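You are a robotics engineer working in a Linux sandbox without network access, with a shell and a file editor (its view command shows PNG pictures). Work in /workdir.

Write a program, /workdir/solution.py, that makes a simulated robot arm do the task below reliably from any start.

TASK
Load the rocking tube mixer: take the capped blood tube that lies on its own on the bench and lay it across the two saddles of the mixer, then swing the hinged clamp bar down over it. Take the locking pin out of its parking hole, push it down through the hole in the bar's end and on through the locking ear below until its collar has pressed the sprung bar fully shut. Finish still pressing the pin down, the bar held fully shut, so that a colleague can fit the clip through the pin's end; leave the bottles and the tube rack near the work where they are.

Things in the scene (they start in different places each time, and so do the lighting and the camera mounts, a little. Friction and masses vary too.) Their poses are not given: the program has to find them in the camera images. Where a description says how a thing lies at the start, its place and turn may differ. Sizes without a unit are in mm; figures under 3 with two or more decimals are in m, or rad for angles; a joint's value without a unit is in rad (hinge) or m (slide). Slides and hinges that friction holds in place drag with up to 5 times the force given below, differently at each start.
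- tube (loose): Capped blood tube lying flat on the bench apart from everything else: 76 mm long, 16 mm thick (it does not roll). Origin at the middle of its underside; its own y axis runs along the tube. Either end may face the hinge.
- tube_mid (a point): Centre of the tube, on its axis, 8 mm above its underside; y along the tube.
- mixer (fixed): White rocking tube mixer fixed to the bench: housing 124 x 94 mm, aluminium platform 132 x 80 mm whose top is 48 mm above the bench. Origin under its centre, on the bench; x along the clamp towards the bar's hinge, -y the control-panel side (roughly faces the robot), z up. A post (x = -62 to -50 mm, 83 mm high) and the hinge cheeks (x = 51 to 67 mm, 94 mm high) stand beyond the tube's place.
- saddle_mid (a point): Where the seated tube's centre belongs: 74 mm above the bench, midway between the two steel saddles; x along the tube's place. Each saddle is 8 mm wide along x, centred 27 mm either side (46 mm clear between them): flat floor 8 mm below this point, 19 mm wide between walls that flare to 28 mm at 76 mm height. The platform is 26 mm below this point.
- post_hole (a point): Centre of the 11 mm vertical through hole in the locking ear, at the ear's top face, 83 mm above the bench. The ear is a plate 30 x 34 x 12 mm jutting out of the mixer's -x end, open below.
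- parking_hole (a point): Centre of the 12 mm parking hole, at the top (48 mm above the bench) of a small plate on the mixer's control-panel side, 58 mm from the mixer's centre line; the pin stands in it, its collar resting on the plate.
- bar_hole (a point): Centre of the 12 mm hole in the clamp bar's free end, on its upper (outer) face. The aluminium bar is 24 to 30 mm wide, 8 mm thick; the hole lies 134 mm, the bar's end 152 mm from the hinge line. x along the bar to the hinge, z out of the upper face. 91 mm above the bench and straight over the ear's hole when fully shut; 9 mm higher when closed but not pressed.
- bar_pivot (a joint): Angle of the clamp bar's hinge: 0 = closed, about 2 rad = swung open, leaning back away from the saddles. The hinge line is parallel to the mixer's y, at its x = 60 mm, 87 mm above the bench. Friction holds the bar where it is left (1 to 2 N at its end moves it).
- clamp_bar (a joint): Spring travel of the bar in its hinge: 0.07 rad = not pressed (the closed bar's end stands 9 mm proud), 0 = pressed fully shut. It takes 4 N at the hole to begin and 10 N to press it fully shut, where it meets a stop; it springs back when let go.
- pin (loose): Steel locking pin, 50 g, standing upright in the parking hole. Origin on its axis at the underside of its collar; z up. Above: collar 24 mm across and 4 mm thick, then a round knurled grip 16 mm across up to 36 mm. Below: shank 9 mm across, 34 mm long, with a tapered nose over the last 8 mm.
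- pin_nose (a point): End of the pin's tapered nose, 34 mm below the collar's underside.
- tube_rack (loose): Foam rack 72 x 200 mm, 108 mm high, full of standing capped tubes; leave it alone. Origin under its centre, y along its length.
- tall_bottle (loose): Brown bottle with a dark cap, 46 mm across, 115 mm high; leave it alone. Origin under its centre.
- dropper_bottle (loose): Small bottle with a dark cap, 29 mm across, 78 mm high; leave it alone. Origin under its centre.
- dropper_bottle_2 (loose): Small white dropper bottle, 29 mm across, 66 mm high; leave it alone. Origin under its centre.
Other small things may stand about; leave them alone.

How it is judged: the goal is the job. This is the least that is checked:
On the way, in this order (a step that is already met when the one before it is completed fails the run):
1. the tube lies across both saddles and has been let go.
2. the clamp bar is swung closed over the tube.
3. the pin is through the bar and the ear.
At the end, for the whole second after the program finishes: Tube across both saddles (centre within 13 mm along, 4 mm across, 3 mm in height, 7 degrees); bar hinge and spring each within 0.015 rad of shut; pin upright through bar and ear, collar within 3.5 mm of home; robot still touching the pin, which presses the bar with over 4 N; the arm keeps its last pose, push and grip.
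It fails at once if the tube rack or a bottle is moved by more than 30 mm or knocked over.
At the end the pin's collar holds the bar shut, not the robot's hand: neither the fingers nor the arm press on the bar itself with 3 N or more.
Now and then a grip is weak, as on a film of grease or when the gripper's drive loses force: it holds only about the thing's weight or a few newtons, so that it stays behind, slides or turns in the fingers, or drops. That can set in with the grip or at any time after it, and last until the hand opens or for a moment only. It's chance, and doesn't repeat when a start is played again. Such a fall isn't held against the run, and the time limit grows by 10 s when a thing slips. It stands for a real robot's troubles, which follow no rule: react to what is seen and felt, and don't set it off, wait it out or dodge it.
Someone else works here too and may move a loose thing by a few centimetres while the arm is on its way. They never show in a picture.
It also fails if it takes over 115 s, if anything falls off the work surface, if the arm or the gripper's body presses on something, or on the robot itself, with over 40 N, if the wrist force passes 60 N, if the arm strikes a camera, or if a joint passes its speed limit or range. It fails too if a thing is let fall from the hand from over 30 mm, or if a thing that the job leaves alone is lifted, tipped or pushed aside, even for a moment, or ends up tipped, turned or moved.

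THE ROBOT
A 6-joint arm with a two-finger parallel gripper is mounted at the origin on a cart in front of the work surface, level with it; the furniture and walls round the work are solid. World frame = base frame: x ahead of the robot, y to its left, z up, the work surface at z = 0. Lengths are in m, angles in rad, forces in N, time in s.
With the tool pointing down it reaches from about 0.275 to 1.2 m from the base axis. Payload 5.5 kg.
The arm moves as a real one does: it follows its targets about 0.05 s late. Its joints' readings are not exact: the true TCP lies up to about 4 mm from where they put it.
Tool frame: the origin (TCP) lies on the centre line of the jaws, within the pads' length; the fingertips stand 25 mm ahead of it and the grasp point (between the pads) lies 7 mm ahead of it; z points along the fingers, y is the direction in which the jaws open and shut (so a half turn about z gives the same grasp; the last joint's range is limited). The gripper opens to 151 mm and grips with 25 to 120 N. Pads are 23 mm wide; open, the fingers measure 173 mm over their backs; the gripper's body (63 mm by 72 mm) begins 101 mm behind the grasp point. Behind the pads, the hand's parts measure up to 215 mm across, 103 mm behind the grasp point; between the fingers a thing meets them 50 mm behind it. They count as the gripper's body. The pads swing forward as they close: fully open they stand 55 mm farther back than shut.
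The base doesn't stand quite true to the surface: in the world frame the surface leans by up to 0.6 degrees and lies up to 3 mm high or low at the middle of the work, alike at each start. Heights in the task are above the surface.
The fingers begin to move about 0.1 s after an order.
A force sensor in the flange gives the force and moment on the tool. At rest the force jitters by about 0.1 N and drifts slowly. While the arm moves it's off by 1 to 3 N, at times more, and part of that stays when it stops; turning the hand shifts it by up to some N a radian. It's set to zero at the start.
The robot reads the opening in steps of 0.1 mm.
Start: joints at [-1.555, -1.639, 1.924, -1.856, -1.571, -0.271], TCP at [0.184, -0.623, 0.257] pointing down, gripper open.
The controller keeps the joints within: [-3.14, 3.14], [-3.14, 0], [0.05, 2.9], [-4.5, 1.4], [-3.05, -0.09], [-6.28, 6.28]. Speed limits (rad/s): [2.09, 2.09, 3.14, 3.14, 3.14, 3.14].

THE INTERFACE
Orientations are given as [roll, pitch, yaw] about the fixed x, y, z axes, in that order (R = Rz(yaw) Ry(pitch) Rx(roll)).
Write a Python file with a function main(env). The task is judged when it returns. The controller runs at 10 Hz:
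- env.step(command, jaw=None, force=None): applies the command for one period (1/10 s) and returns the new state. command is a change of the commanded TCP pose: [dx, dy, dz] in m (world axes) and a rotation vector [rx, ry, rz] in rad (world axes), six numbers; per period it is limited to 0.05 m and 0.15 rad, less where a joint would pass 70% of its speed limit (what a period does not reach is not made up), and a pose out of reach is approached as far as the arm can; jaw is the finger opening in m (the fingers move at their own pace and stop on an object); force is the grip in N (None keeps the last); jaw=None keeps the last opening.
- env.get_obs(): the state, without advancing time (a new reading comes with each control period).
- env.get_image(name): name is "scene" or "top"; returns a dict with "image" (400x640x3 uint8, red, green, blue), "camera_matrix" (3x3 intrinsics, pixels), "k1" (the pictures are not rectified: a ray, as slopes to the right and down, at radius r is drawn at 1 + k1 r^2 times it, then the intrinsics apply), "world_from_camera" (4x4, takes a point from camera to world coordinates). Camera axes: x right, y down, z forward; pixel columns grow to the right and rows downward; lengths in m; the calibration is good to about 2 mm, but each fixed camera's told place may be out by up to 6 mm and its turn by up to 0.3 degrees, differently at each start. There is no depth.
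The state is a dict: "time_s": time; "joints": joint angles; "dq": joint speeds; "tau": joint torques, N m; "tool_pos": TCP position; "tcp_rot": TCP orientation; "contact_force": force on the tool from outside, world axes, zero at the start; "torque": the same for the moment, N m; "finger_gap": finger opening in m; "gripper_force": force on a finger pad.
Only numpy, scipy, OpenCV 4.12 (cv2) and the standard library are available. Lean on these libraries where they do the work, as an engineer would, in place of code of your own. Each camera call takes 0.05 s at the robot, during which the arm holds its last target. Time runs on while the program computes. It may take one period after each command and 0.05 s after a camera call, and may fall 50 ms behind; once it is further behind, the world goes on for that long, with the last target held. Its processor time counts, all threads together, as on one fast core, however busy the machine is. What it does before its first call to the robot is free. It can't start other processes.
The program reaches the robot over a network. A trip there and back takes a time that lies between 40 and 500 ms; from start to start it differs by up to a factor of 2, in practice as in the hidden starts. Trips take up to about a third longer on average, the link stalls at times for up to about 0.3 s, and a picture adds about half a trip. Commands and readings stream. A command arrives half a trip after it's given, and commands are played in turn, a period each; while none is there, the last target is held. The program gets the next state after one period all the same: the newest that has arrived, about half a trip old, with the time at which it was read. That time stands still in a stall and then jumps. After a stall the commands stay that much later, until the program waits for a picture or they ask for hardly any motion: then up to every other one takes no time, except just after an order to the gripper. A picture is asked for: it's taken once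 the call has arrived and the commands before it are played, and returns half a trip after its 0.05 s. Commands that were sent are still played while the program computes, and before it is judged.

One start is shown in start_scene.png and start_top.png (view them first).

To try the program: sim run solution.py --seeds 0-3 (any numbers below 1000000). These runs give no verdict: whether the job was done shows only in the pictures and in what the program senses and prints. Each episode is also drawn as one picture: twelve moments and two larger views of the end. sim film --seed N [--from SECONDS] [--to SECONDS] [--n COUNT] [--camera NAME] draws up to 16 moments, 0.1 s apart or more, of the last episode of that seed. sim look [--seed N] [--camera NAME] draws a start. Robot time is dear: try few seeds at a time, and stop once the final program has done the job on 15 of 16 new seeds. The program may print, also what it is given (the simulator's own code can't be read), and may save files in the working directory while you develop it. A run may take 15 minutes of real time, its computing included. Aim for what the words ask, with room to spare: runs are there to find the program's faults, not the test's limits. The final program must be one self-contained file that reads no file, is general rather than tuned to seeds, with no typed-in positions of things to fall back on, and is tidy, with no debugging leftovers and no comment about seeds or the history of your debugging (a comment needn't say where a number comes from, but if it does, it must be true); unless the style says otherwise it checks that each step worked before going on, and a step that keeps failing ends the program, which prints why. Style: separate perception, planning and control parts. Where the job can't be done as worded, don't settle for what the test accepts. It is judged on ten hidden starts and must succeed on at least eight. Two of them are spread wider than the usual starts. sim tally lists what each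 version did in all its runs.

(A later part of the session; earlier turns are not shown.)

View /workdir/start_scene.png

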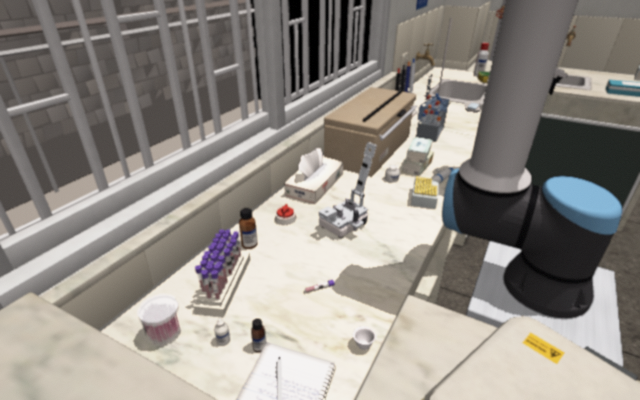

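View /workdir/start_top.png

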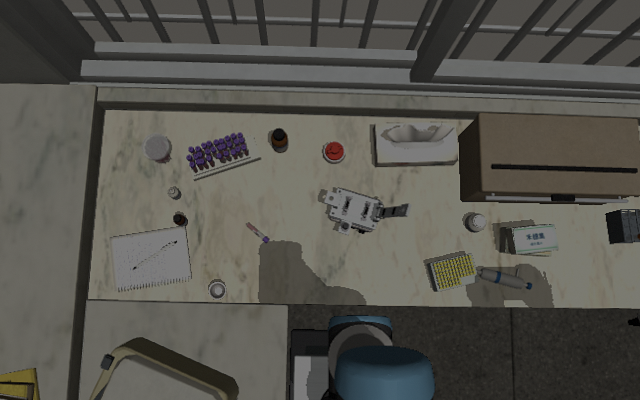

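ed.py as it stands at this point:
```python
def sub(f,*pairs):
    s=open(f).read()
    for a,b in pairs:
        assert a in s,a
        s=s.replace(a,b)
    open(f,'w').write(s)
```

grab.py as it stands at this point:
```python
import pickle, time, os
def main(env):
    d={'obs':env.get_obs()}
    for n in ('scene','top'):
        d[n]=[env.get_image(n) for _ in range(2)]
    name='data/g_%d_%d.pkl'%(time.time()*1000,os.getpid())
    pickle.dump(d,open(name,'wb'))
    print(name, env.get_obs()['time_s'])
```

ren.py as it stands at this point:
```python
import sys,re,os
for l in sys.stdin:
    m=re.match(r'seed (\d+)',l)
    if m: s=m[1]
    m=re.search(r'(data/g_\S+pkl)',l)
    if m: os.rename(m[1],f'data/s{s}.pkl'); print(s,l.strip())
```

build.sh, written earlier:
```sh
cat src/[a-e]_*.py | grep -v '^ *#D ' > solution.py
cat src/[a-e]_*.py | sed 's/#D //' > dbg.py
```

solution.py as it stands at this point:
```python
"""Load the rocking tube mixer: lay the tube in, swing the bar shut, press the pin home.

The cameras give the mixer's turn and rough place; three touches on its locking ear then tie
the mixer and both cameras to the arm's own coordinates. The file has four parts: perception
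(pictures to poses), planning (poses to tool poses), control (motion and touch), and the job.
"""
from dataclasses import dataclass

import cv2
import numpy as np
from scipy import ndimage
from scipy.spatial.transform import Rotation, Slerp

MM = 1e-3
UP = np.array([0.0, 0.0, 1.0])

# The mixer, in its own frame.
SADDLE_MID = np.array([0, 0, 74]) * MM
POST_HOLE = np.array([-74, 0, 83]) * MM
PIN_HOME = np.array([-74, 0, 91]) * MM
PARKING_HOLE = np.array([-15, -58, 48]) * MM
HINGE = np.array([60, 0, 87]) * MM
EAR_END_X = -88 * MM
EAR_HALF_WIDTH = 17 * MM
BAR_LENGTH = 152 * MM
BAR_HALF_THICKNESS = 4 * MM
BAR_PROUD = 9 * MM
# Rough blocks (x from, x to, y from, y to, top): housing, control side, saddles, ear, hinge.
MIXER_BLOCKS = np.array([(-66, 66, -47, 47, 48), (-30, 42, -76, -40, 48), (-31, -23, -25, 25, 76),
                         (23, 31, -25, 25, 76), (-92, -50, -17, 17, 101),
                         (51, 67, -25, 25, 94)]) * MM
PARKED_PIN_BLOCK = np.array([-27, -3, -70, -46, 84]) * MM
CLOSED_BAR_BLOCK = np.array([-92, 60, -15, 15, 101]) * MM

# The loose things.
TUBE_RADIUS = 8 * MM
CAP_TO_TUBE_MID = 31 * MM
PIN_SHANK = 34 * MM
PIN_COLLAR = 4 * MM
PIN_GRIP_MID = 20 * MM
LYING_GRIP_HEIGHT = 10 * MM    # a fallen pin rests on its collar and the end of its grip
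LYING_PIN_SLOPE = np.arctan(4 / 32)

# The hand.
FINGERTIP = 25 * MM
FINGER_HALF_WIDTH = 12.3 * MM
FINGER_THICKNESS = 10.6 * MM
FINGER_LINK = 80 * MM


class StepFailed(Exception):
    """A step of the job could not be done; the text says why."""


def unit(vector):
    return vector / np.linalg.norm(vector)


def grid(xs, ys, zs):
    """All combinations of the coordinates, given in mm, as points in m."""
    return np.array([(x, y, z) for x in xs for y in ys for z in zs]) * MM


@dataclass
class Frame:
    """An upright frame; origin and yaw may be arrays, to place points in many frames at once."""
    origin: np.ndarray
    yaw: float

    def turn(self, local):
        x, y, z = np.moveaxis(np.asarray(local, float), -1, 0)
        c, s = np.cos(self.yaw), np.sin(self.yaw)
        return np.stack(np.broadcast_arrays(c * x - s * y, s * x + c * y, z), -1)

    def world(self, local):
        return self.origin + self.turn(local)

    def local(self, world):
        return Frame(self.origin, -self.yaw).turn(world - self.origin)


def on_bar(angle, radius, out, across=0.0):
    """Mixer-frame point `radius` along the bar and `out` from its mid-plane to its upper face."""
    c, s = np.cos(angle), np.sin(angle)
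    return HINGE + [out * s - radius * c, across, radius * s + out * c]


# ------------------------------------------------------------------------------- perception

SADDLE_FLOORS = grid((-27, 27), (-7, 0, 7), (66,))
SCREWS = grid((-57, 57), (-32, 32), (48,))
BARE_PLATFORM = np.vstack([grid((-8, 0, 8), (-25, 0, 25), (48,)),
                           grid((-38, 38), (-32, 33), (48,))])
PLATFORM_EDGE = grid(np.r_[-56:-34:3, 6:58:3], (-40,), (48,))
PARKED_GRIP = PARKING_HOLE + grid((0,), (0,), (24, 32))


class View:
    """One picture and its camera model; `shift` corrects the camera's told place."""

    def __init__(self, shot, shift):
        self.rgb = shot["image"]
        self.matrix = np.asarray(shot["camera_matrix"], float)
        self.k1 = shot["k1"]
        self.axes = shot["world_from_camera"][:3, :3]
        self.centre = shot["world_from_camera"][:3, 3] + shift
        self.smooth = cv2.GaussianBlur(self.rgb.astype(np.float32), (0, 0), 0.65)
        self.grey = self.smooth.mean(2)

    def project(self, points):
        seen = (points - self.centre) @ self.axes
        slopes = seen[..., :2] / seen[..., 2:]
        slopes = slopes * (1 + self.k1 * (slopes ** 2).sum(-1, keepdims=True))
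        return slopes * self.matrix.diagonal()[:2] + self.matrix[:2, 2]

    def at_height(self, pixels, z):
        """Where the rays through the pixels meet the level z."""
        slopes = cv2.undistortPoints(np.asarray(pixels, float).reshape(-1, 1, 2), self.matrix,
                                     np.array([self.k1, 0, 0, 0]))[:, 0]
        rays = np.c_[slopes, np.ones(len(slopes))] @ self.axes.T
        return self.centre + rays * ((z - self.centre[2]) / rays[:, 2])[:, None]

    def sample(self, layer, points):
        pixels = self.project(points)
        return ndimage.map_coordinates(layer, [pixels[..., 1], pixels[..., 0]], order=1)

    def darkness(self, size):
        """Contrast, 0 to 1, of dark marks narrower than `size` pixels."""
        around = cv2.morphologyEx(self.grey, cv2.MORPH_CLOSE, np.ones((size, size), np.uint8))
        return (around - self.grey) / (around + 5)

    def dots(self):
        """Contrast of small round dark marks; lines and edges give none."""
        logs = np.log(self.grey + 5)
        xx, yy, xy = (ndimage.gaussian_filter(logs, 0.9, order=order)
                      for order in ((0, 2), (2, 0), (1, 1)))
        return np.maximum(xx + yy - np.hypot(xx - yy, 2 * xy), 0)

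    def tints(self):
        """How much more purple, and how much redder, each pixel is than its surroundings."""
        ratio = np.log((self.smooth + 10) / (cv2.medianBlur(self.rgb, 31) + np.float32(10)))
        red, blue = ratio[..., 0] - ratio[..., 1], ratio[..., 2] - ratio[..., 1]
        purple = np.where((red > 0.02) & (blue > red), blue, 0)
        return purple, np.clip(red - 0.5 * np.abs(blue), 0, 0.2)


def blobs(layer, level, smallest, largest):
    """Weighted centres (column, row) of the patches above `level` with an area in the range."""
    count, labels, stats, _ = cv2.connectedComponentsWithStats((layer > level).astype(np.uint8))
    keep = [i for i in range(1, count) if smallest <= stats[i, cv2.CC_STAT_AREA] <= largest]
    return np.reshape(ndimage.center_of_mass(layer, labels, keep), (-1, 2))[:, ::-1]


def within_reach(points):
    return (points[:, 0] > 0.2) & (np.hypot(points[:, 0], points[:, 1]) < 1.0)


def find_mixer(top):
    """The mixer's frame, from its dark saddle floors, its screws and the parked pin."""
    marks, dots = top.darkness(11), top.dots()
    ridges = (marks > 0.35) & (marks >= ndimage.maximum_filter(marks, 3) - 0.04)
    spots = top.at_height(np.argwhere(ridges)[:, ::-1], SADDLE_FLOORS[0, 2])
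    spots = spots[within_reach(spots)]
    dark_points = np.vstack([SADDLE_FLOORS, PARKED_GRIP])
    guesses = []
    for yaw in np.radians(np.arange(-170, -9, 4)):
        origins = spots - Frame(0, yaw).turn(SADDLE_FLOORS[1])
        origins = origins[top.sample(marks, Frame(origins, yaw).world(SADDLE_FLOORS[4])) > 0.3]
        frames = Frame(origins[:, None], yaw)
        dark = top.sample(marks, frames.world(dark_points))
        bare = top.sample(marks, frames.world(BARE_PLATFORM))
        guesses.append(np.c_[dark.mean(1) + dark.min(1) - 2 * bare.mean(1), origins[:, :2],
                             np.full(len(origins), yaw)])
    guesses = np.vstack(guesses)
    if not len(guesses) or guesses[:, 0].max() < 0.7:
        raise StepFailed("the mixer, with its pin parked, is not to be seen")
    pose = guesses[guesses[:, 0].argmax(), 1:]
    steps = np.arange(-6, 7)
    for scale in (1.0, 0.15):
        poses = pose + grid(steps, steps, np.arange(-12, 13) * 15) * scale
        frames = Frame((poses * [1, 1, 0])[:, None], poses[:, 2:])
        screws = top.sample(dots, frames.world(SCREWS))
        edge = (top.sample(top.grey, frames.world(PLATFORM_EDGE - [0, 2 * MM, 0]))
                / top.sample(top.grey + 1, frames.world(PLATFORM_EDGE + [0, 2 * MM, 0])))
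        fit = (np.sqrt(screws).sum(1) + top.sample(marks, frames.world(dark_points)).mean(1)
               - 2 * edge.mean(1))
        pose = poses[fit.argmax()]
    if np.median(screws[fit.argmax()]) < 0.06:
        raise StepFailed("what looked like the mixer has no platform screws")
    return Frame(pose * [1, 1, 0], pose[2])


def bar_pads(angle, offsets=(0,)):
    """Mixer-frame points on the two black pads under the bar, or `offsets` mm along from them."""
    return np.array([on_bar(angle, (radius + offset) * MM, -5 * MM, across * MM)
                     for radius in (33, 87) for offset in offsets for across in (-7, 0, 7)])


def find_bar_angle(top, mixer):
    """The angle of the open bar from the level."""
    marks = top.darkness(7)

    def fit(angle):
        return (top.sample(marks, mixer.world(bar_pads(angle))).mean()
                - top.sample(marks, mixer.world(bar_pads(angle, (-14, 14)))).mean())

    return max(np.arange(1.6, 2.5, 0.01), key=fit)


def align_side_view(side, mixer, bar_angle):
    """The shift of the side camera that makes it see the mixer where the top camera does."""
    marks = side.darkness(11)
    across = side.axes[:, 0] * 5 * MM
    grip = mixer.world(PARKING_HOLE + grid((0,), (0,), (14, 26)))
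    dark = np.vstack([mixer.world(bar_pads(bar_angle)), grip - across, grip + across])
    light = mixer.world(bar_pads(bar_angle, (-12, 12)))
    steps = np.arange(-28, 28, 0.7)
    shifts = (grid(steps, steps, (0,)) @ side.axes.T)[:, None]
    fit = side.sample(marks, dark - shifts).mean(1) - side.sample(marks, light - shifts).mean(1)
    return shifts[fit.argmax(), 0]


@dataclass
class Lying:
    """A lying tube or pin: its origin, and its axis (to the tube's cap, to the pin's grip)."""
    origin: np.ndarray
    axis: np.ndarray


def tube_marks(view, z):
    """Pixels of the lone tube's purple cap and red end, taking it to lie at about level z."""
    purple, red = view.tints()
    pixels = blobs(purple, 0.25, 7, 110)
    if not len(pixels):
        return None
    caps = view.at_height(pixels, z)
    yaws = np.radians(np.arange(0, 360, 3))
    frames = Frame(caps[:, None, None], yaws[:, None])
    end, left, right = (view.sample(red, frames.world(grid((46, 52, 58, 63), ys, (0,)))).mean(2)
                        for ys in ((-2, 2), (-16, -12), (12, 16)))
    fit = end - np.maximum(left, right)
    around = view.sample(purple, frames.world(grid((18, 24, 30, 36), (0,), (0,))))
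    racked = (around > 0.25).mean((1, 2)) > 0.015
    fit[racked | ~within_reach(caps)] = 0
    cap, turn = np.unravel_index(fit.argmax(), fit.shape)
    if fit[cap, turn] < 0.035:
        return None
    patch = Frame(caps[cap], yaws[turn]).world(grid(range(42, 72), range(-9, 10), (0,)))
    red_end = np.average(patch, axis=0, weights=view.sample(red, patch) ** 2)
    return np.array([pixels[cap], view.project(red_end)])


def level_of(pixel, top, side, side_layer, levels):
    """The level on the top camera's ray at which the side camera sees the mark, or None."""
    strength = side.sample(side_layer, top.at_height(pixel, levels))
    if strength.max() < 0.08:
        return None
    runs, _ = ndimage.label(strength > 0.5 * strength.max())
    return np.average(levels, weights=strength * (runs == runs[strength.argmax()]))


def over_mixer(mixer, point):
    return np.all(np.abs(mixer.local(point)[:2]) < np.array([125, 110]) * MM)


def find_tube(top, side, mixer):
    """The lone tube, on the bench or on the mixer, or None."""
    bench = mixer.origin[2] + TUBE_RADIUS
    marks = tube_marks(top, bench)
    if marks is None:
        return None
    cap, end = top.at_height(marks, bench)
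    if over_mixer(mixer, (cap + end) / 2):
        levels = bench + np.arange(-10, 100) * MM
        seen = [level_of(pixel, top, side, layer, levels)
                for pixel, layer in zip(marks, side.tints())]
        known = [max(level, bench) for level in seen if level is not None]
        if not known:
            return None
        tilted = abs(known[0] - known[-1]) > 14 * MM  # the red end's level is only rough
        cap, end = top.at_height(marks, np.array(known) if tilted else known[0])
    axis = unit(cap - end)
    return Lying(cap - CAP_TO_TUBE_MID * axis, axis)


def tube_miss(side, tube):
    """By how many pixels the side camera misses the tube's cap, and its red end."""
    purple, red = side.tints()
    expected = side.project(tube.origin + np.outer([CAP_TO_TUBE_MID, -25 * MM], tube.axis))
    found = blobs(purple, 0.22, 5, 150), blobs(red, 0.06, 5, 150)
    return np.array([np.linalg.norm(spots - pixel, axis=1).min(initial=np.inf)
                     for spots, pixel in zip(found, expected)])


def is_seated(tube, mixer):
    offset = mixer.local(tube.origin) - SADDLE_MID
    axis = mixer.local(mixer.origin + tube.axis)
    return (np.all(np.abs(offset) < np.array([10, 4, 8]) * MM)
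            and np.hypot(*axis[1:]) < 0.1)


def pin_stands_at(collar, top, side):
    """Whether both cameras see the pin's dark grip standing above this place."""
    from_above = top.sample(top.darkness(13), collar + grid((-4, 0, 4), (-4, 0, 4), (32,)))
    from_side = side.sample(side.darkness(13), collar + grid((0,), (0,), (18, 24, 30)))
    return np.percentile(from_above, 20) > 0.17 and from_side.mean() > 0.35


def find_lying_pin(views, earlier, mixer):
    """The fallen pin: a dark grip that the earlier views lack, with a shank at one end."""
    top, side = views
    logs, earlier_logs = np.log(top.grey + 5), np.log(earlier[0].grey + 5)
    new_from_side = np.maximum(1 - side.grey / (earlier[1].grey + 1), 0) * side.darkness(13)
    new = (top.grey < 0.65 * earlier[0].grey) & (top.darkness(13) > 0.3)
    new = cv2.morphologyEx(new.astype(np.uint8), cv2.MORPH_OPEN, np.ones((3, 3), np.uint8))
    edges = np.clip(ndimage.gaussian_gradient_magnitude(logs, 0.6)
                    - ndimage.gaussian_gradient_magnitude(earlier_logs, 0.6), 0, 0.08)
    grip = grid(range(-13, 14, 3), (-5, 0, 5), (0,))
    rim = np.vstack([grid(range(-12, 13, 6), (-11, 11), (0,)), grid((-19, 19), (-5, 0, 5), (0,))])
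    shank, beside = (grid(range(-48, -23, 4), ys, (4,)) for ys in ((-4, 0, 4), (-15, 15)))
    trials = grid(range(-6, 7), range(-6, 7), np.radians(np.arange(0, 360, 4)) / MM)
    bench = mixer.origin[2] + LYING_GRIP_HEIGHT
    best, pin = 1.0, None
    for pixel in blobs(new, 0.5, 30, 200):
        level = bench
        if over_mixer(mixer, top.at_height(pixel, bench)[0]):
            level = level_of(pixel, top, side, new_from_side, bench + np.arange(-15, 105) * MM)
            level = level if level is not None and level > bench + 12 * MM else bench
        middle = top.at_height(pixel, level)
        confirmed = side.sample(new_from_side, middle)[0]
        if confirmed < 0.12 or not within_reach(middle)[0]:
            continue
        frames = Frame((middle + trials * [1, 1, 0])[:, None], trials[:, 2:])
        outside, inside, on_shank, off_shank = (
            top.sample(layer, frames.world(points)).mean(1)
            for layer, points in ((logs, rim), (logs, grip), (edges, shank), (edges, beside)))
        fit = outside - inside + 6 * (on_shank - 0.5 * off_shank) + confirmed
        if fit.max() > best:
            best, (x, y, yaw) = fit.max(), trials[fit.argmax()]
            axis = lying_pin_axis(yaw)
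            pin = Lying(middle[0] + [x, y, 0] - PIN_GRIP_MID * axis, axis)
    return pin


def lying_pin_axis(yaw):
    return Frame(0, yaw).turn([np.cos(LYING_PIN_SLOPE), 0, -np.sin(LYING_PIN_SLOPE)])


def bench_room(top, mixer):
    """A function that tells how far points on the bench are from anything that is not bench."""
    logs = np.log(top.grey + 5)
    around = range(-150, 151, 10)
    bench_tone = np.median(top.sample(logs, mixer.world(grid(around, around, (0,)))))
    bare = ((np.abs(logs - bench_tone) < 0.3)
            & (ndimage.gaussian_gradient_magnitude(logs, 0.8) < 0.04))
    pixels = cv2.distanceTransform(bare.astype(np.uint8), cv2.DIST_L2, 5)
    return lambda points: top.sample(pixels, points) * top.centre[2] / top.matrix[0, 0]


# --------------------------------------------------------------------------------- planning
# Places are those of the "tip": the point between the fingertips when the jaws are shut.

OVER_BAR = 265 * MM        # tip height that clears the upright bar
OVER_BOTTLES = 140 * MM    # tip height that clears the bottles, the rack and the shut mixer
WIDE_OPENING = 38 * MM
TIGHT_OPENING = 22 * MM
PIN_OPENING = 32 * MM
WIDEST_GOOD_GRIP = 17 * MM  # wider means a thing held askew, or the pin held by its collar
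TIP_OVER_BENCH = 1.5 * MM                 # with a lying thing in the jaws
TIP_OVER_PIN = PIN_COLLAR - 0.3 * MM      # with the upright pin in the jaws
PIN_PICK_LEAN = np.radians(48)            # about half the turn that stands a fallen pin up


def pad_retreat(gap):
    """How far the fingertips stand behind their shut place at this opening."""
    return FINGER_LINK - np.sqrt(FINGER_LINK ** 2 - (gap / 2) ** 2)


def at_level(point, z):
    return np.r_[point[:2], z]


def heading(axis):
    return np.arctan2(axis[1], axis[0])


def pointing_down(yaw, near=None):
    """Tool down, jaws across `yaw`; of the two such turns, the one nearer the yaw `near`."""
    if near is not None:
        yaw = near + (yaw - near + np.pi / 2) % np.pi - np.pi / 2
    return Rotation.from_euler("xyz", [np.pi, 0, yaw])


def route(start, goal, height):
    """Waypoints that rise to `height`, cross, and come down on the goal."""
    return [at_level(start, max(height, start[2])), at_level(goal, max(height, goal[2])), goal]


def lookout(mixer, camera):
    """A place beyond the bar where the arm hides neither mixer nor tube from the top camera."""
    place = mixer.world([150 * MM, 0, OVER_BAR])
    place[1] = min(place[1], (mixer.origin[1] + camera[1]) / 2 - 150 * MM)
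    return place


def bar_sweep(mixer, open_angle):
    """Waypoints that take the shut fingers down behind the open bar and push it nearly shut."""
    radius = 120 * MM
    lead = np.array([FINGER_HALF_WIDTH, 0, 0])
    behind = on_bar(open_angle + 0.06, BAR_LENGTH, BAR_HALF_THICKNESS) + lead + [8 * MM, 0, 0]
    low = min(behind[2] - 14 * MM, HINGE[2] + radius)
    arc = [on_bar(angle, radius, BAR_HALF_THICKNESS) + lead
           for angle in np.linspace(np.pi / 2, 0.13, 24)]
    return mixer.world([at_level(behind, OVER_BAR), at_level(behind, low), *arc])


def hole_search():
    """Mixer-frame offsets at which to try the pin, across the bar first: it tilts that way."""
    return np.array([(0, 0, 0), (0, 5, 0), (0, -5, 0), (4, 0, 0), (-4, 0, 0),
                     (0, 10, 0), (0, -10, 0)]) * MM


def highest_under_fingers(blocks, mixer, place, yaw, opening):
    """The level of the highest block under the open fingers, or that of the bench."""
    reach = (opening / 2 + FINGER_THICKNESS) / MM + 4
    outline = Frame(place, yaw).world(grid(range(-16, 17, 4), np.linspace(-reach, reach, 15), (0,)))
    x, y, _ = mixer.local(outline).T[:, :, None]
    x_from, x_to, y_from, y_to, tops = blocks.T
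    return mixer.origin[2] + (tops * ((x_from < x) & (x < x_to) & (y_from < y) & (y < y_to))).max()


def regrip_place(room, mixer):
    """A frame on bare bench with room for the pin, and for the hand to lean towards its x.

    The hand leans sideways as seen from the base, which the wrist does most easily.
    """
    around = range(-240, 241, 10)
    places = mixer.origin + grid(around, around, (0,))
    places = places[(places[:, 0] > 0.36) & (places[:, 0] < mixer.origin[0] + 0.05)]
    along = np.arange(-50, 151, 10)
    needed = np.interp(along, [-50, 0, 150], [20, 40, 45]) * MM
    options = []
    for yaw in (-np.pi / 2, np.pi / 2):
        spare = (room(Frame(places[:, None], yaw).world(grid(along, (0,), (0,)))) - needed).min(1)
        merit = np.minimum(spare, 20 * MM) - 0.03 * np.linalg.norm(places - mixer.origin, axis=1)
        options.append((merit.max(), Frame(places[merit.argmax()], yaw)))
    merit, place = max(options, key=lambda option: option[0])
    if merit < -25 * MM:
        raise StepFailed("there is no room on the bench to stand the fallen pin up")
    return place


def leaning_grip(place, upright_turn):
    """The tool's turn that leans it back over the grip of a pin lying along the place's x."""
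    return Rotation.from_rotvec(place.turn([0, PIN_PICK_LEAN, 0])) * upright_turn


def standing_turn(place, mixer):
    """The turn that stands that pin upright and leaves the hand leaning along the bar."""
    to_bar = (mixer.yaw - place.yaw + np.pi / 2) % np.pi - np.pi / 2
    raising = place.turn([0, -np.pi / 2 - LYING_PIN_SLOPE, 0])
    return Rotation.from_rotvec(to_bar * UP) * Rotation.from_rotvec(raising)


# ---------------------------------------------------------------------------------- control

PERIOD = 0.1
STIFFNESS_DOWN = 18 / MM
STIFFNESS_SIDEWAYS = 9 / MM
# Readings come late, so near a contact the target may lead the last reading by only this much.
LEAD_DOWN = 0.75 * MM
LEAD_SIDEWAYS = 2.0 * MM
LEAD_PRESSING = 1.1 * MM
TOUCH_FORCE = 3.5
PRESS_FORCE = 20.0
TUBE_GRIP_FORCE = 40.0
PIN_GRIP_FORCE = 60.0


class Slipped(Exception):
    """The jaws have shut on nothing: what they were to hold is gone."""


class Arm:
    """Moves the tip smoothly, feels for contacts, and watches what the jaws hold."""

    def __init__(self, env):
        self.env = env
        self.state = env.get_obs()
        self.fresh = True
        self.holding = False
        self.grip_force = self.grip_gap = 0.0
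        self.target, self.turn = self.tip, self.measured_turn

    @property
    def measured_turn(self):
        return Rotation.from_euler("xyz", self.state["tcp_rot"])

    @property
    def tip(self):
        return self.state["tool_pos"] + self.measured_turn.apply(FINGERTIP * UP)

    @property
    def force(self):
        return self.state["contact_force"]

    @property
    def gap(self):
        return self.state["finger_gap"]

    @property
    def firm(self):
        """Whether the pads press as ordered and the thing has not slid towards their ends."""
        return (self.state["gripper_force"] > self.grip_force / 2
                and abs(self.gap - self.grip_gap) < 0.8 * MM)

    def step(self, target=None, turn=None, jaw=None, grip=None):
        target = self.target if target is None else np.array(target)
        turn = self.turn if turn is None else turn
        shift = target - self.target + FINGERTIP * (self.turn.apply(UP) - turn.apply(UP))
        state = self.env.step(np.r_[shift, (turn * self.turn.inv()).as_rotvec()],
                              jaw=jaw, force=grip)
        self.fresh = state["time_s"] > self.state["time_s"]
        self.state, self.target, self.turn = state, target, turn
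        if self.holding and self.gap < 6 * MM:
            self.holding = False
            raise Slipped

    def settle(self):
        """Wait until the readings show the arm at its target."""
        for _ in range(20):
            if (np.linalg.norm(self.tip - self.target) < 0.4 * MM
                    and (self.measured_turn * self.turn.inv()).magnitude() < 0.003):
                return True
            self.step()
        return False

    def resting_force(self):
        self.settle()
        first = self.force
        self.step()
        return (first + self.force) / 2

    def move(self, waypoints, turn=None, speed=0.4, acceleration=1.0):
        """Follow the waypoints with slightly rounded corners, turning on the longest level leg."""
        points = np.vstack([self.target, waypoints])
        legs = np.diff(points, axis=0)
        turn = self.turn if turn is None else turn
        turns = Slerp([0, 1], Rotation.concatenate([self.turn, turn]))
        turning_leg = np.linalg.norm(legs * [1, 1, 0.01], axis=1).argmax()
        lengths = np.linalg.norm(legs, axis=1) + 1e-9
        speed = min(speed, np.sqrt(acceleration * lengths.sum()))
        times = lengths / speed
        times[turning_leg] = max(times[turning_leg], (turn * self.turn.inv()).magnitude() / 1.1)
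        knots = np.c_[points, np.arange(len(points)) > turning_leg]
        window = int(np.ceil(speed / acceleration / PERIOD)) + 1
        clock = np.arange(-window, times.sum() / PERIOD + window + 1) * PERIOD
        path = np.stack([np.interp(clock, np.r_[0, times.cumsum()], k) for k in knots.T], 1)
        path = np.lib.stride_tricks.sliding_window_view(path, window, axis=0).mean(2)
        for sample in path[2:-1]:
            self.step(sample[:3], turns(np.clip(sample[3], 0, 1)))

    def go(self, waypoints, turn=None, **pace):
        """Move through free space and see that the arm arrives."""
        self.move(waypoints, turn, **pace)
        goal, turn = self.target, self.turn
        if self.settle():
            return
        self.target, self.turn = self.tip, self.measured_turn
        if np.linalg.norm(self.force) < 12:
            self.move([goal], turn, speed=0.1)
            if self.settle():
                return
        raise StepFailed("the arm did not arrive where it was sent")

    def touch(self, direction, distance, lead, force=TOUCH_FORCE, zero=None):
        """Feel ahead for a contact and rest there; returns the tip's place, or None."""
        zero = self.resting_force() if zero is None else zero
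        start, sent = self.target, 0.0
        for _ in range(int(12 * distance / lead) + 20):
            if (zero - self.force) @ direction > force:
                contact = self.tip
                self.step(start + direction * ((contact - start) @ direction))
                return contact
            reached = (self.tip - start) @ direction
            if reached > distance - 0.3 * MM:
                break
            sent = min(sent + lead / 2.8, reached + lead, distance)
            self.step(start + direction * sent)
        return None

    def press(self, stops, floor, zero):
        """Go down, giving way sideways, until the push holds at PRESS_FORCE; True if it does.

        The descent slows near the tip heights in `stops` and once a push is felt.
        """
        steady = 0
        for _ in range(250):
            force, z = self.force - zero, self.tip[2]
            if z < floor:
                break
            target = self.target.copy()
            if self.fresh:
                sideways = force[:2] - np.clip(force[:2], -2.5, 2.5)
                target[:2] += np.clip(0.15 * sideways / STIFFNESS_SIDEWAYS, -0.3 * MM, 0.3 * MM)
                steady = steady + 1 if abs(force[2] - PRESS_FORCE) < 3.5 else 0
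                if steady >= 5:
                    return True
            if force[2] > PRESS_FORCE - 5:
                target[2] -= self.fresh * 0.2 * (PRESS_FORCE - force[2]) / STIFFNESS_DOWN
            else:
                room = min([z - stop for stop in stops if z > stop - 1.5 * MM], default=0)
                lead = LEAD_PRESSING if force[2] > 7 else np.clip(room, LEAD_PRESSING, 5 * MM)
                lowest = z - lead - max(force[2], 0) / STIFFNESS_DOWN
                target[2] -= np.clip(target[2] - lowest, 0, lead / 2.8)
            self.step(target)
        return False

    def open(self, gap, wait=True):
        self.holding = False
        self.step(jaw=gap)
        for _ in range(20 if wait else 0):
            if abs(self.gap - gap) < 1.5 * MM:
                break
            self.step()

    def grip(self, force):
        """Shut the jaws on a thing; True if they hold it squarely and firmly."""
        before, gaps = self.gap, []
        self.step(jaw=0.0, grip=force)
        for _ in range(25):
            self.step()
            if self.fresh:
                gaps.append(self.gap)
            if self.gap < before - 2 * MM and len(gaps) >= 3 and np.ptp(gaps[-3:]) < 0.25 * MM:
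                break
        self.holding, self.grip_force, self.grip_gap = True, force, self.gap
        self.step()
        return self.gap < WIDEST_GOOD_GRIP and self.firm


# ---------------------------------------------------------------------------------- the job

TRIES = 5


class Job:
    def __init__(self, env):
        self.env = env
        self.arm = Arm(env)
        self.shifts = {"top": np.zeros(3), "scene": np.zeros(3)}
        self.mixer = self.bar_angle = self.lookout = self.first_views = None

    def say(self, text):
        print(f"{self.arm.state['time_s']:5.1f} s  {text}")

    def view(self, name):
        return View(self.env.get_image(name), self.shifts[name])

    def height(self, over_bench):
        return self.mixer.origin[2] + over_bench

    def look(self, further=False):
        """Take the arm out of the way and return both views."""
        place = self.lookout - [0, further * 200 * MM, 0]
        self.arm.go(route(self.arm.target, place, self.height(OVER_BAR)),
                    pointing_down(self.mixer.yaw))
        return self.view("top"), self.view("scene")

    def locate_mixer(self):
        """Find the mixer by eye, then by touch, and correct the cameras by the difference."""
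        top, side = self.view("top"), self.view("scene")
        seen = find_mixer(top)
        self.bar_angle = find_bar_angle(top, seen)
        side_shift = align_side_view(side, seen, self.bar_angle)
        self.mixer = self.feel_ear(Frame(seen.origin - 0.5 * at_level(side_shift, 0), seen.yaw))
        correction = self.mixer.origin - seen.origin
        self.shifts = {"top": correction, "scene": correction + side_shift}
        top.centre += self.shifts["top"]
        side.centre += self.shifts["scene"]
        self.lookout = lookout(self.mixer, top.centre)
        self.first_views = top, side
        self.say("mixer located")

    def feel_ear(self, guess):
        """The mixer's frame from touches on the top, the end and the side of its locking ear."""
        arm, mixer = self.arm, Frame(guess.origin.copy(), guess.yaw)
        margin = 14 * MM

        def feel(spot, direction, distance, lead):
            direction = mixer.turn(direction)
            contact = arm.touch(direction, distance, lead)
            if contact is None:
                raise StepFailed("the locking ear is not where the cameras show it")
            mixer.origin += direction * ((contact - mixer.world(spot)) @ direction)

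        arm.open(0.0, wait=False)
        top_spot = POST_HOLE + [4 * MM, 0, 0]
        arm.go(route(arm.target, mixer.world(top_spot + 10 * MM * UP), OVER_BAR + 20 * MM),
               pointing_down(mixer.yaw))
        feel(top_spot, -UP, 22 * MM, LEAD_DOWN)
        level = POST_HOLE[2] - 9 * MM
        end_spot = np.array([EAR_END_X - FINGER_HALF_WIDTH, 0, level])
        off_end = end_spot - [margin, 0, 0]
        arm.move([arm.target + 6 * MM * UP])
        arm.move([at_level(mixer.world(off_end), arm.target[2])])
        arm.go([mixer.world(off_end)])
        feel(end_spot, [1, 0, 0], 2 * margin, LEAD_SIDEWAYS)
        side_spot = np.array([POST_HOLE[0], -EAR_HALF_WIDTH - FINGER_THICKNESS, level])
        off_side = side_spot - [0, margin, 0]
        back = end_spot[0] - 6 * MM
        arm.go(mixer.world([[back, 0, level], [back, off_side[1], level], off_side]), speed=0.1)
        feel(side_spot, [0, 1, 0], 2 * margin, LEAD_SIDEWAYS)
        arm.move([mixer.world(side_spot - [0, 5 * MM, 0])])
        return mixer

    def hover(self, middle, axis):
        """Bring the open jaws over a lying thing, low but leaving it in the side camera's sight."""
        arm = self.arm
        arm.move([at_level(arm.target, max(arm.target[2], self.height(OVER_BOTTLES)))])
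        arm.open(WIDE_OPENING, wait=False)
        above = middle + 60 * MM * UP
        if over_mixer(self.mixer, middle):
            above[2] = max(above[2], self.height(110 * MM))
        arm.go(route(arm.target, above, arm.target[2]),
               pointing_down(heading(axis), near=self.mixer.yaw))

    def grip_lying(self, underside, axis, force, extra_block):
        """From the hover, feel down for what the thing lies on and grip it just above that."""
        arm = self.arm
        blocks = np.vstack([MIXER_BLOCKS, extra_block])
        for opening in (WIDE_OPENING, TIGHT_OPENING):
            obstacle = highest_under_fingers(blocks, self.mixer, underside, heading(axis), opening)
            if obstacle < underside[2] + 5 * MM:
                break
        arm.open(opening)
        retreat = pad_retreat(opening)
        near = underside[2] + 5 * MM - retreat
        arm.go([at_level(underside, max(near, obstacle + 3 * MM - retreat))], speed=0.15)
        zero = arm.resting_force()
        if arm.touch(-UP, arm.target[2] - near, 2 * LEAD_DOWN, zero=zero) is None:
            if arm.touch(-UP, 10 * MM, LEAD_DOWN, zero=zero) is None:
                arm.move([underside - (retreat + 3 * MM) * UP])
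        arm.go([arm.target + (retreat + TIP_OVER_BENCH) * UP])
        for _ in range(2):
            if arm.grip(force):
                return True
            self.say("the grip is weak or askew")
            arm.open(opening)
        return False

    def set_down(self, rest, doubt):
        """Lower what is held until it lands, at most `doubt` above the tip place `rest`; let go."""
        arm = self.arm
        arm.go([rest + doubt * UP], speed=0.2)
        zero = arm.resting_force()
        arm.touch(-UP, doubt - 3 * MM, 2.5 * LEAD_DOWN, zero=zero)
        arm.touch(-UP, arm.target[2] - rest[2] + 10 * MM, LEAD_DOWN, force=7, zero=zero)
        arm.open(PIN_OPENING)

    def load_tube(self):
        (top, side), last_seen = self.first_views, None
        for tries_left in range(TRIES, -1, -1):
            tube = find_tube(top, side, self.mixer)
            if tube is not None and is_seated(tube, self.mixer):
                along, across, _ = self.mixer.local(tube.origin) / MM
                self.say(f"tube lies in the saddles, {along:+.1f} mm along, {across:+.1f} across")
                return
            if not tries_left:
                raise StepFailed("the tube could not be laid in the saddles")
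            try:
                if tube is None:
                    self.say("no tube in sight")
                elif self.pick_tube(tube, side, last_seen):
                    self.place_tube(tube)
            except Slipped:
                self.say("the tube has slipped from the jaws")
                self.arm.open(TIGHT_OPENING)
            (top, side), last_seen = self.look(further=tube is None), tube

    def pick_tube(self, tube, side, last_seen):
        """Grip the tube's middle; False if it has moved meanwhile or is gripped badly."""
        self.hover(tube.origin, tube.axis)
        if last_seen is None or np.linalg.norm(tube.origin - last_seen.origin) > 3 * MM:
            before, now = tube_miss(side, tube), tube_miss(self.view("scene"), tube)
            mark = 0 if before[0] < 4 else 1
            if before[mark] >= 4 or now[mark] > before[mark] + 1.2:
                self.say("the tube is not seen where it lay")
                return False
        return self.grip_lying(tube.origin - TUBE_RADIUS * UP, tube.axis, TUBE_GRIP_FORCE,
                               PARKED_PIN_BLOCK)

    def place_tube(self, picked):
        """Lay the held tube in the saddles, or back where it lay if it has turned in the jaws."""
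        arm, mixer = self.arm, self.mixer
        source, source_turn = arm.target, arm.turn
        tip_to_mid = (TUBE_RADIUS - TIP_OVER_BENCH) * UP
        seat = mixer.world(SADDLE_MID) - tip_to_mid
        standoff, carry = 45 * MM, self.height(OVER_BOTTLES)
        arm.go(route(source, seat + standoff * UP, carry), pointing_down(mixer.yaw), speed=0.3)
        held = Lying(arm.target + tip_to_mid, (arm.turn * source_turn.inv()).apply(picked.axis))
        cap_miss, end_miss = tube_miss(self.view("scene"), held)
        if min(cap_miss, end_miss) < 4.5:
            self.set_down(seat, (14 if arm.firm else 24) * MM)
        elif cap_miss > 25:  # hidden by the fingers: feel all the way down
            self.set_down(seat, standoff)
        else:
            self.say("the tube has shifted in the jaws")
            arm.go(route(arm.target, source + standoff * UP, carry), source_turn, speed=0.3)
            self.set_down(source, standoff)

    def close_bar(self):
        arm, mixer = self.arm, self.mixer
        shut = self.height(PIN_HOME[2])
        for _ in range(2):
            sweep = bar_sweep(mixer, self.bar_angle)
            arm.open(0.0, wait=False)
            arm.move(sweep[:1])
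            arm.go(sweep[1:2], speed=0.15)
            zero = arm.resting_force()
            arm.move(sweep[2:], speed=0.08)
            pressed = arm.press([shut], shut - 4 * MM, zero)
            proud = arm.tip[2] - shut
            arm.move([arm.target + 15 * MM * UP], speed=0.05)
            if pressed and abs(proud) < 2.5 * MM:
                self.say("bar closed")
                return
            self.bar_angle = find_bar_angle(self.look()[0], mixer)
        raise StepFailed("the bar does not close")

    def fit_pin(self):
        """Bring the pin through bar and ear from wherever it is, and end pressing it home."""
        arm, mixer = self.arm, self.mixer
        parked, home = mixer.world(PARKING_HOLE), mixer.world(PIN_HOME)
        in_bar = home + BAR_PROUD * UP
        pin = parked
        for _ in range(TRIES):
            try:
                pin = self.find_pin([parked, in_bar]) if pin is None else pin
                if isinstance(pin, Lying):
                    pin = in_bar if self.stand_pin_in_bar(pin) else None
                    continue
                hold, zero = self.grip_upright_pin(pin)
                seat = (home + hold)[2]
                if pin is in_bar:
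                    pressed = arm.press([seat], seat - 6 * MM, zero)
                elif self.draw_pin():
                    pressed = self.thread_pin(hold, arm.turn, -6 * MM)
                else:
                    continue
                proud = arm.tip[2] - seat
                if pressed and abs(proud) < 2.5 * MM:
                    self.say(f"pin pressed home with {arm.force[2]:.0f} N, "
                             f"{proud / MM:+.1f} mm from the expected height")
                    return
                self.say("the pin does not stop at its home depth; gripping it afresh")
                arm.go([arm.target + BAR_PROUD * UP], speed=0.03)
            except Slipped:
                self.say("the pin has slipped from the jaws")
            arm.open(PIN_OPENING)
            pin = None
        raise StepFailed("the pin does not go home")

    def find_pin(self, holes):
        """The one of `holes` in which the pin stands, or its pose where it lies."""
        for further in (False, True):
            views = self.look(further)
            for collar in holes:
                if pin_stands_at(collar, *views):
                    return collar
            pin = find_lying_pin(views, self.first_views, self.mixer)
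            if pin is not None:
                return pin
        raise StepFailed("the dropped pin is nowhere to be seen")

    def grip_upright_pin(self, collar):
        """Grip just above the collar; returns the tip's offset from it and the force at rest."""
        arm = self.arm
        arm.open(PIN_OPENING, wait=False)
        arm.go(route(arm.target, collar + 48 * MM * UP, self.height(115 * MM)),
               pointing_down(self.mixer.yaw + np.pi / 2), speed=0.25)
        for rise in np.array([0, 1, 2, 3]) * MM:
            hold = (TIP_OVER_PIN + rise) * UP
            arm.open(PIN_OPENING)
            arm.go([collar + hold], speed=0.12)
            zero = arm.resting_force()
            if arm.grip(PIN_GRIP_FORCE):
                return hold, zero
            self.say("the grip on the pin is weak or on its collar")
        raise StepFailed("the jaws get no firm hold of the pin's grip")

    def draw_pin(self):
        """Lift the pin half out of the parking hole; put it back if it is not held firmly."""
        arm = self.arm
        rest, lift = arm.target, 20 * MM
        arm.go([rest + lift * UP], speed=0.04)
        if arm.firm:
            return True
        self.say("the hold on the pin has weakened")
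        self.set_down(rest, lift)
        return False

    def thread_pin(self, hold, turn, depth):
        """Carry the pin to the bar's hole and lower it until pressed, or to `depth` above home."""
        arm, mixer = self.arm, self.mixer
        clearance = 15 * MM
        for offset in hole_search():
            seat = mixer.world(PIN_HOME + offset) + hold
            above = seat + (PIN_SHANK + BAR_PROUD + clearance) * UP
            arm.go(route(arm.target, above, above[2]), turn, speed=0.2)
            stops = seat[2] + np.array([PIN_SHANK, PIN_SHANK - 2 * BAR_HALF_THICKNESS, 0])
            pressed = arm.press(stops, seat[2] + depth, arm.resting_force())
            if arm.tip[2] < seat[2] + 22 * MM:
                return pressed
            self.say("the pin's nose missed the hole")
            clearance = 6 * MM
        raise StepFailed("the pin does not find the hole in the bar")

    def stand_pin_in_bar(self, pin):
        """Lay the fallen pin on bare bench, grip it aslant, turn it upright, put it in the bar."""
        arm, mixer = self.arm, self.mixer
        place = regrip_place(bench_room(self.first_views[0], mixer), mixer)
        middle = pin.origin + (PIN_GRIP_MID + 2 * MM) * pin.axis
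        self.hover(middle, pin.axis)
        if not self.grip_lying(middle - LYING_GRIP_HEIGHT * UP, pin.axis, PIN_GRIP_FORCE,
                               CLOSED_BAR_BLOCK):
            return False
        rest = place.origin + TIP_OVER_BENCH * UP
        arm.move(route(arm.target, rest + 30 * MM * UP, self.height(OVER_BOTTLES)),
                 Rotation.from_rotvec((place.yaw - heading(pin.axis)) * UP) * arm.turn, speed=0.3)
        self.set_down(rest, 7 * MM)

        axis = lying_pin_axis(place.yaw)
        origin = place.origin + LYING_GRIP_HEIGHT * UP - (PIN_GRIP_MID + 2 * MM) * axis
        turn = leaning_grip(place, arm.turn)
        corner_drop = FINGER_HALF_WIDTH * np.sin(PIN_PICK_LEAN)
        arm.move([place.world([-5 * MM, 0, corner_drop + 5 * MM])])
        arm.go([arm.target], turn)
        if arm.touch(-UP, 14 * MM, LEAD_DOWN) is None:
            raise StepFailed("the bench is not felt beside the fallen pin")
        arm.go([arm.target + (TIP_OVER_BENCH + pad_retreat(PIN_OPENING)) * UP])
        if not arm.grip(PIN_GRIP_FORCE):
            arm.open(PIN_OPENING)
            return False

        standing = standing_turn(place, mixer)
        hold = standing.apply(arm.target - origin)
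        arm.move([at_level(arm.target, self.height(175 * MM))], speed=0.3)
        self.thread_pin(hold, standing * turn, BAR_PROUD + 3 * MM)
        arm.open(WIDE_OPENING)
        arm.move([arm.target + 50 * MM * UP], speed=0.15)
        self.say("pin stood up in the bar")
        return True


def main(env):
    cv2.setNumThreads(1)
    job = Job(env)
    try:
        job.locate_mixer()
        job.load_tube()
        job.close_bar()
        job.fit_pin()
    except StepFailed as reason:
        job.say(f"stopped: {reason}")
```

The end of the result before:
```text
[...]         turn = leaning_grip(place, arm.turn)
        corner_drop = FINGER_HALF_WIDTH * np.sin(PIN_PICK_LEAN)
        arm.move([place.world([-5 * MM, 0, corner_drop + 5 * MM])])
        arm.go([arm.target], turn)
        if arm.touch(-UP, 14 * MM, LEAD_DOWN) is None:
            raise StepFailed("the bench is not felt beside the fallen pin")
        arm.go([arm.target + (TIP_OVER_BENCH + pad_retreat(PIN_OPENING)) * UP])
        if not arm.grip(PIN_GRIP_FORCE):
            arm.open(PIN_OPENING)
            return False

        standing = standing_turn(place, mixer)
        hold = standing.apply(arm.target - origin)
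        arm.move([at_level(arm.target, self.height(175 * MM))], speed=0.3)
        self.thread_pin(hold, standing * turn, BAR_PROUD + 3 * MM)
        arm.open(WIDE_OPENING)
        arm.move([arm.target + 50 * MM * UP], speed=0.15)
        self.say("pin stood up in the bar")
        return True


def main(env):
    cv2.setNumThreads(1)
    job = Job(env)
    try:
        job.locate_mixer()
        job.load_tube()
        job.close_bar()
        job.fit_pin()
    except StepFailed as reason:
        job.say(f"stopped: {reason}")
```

```bash
cd /workdir; python3 - <<'E'
from ed import sub
sub('src/b_perc.py',("[max(level, bench) for level in seen if level is not None]","[max(level - TINT_ABOVE_AXIS, bench) for level in seen if level is not None]"),
("\n\n\nclass View","\nTINT_ABOVE_AXIS = 3 * MM  # how much too high the two cameras place the tube's coloured marks\n\n\nclass View"),
("np.array([10, 4, 8])","np.array([10, 4, 7])"))
sub('src/c_plan.py',("def lookout(",'''def travel_height(mixer, point):
    """Height at which to pass between the saddles and a point, over the bar if it is in the way."""
    return mixer.origin[2] + (OVER_BAR if mixer.local(point)[0] > 25 * MM else OVER_BOTTLES)


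def lookout('''))
sub('src/e_job.py',("max(arm.target[2], self.height(OVER_BOTTLES))","max(arm.target[2], travel_height(self.mixer, middle))"),
("45 * MM, self.height(OVER_BOTTLES)","45 * MM, travel_height(mixer, source)"),
("""                if pressed and abs(proud) < 2.5 * MM:
                    self.say(f"pin""","""                if pressed and abs(proud) < 2.5 * MM and arm.firm:
                    self.say(f"pin"""),
("the pin does not stop at its home depth; gripping it afresh","the pin is not held firmly at its home depth; gripping it afresh"),
("arm.go([arm.target + BAR_PROUD * UP], speed=0.03)","arm.move([arm.target + BAR_PROUD * UP], speed=0.03)"),
("    def load_tube(self):\n",'    def load_tube(self):\n        """Pick and place the tube until the cameras show it lying in the saddles."""\n'),
("    def close_bar(self):\n",'    def close_bar(self):\n        """Push the bar over with the shut fingers until it is felt to meet its stop."""\n'))
E
sh build.sh; awk 'length>100' solution.py; python3 - <<'E'
import re,collections
s=open('/workdir/solution.py').read(); c=collections.Counter(re.findall(r'\w+',s))
print([n for n in re.findall(r'^(?:def |class |    def )?(\w+)(?: =|\()',s,re.M) if c[n]<2])
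E
sim run solution.py --seeds 100-103; sim run solution.py --seeds 104-107
```

```text
['main']
seed 100: ran (67.04 s, 0.18 s of it while the program computed)
  peaks (forces smoothed over 0.04 s; joint_speed as a share of its limit): {'wrist_N': 32.45, 'joint_speed': 0.52}
  printed:
     16.4 s  mixer located
     38.9 s  tube lies in the saddles, -3.1 mm along, -0.2 across
     49.2 s  bar closed
     65.4 s  pin pressed home with 19 N, +0.7 mm from the expected height
seed 101: ran (70.68 s, 0.18 s of it while the program computed)
  peaks (forces smoothed over 0.04 s; joint_speed as a share of its limit): {'wrist_N': 30.99, 'joint_speed': 0.44}
  printed:
     16.6 s  mixer located
     36.0 s  tube lies in the saddles, +2.1 mm along, -0.1 across
     45.4 s  bar closed
     59.0 s  the pin is not held firmly at its home depth; gripping it afresh
     69.2 s  pin pressed home with 23 N, -0.6 mm from the expected height
seed 102: ran (68.23 s, 0.2 s of it while the program computed)
  peaks (forces smoothed over 0.04 s; joint_speed as a share of its limit): {'wrist_N': 32.62, 'joint_speed': 0.5}; upsets: ['tube was moved 26 mm at 3.8 s']
  printed:
     18.8 s  mixer located
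     21.4 s  the tube is not seen where it lay
     43.2 s  tube lies in the saddles, +0.2 mm along, -1.3 across
     52.6 s  bar closed
     66.7 s  pin pressed home with 18 N, +0.7 mm from the expected height
seed 103: ran (82.08 s, 0.17 s of it while the program computed)
  peaks (forces smoothed over 0.04 s; joint_speed as a share of its limit): {'wrist_N': 34.66, 'joint_speed': 0.5}; upsets: ['tube was moved 18 mm at 4.2 s']
  printed:
     22.6 s  mixer located
     25.9 s  the tube is not seen where it lay
     41.0 s  the grip is weak or askew
     54.4 s  tube lies in the saddles, +1.4 mm along, -1.3 across
     64.4 s  bar closed
     80.5 s  pin pressed home with 17 N, +0.7 mm from the expected height
seed 100 drawn, picture: /workdir/pics/film_33_100.png
seed 101 drawn, picture: /workdir/pics/film_33_101.png
seed 102 drawn, picture: /workdir/pics/film_33_102.png
seed 103 drawn, picture: /workdir/pics/film_33_103.png
4 run
seed 104: ran (56.98 s, 0.2 s of it while the program computed)
  peaks (forces smoothed over 0.04 s; joint_speed as a share of its limit): {'wrist_N': 27.34, 'joint_speed': 0.5}
  printed:
     17.0 s  mixer located
     33.4 s  tube lies in the saddles, -1.6 mm along, -1.0 across
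     41.8 s  bar closed
     55.5 s  pin pressed home with 18 N, +0.7 mm from the expected height
seed 105: ran (82.34 s, 0.17 s of it while the program computed)
  peaks (forces smoothed over 0.04 s; joint_speed as a share of its limit): {'wrist_N': 27.37, 'joint_speed': 0.42}; upsets: ['tube was moved 29 mm at 8.9 s']
  printed:
     18.7 s  mixer located
     21.1 s  the tube is not seen where it lay
     44.2 s  tube lies in the saddles, +0.8 mm along, -2.3 across
     53.6 s  bar closed
     69.8 s  the pin is not held firmly at its home depth; gripping it afresh
     80.8 s  pin pressed home with 22 N, -0.7 mm from the expected height
seed 106: ran (55.23 s, 0.1 s of it while the program computed)
  peaks (forces smoothed over 0.04 s; joint_speed as a share of its limit): {'wrist_N': 22.65, 'joint_speed': 0.45}
  printed:
     15.4 s  mixer located
     31.9 s  tube lies in the saddles, +0.3 mm along, +0.5 across
     41.0 s  bar closed
     53.7 s  pin pressed home with 21 N, +0.8 mm from the expected height
seed 107: ran (38.38 s, 0.18 s of it while the program computed)
  peaks (forces smoothed over 0.04 s; joint_speed as a share of its limit): {'wrist_N': 41.02, 'joint_speed': 0.56}
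  printed:
     14.6 s  mixer located
     33.0 s  tube lies in the saddles, -2.5 mm along, -1.1 across
     36.9 s  stopped: the arm did not arrive where it was sent
seed 104 drawn, picture: /workdir/pics/film_37_104.png
seed 105 drawn, picture: /workdir/pics/film_37_105.png
seed 106 drawn, picture: /workdir/pics/film_37_106.png
seed 107 drawn, picture: /workdir/pics/film_37_107.png
4 run
```

```bash
cd /workdir; sim film --seed 107 --from 33 --to 36 --n 6 --camera scene; cp $(ls -t pics/part*|head -1) pics/last.png; sim run grab.py --seeds 107 | python3 ren.py; cat > t4.py <<'E'
from dbg import *
import pickle
d=pickle.load(open('data/s107.pkl','rb')); top=View(d['top'][0],0); side=View(d['scene'][0],0)
m=find_mixer(top); a=find_bar_angle(top,m); print(a,align_side_view(side,m,a))
o=[]
for v in (top,side):
    x,y=v.project(m.world([.06,0,.1])).astype(int); o.append(cv2.resize(v.rgb[y-55:y+55,x-60:x+60,::-1],None,fx=6,fy=6,interpolation=cv2.INTER_CUBIC))
cv2.imwrite('pics/v2.png',np.hstack(o))
E
python3 t4.py
```

View /workdir/pics/last.png

View /workdir/pics/v2.png

```text
picture: /workdir/pics/part_1_107.png
107 data/g_1799215809250_2245.pkl 1.2333
mixer [ 0.593 -0.126 -1.316] 1.3891044855117798 [0.14  0.2   0.247 0.158] 0.6533269
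2.1100000000000003 [-0.003 -0.002  0.001]
```

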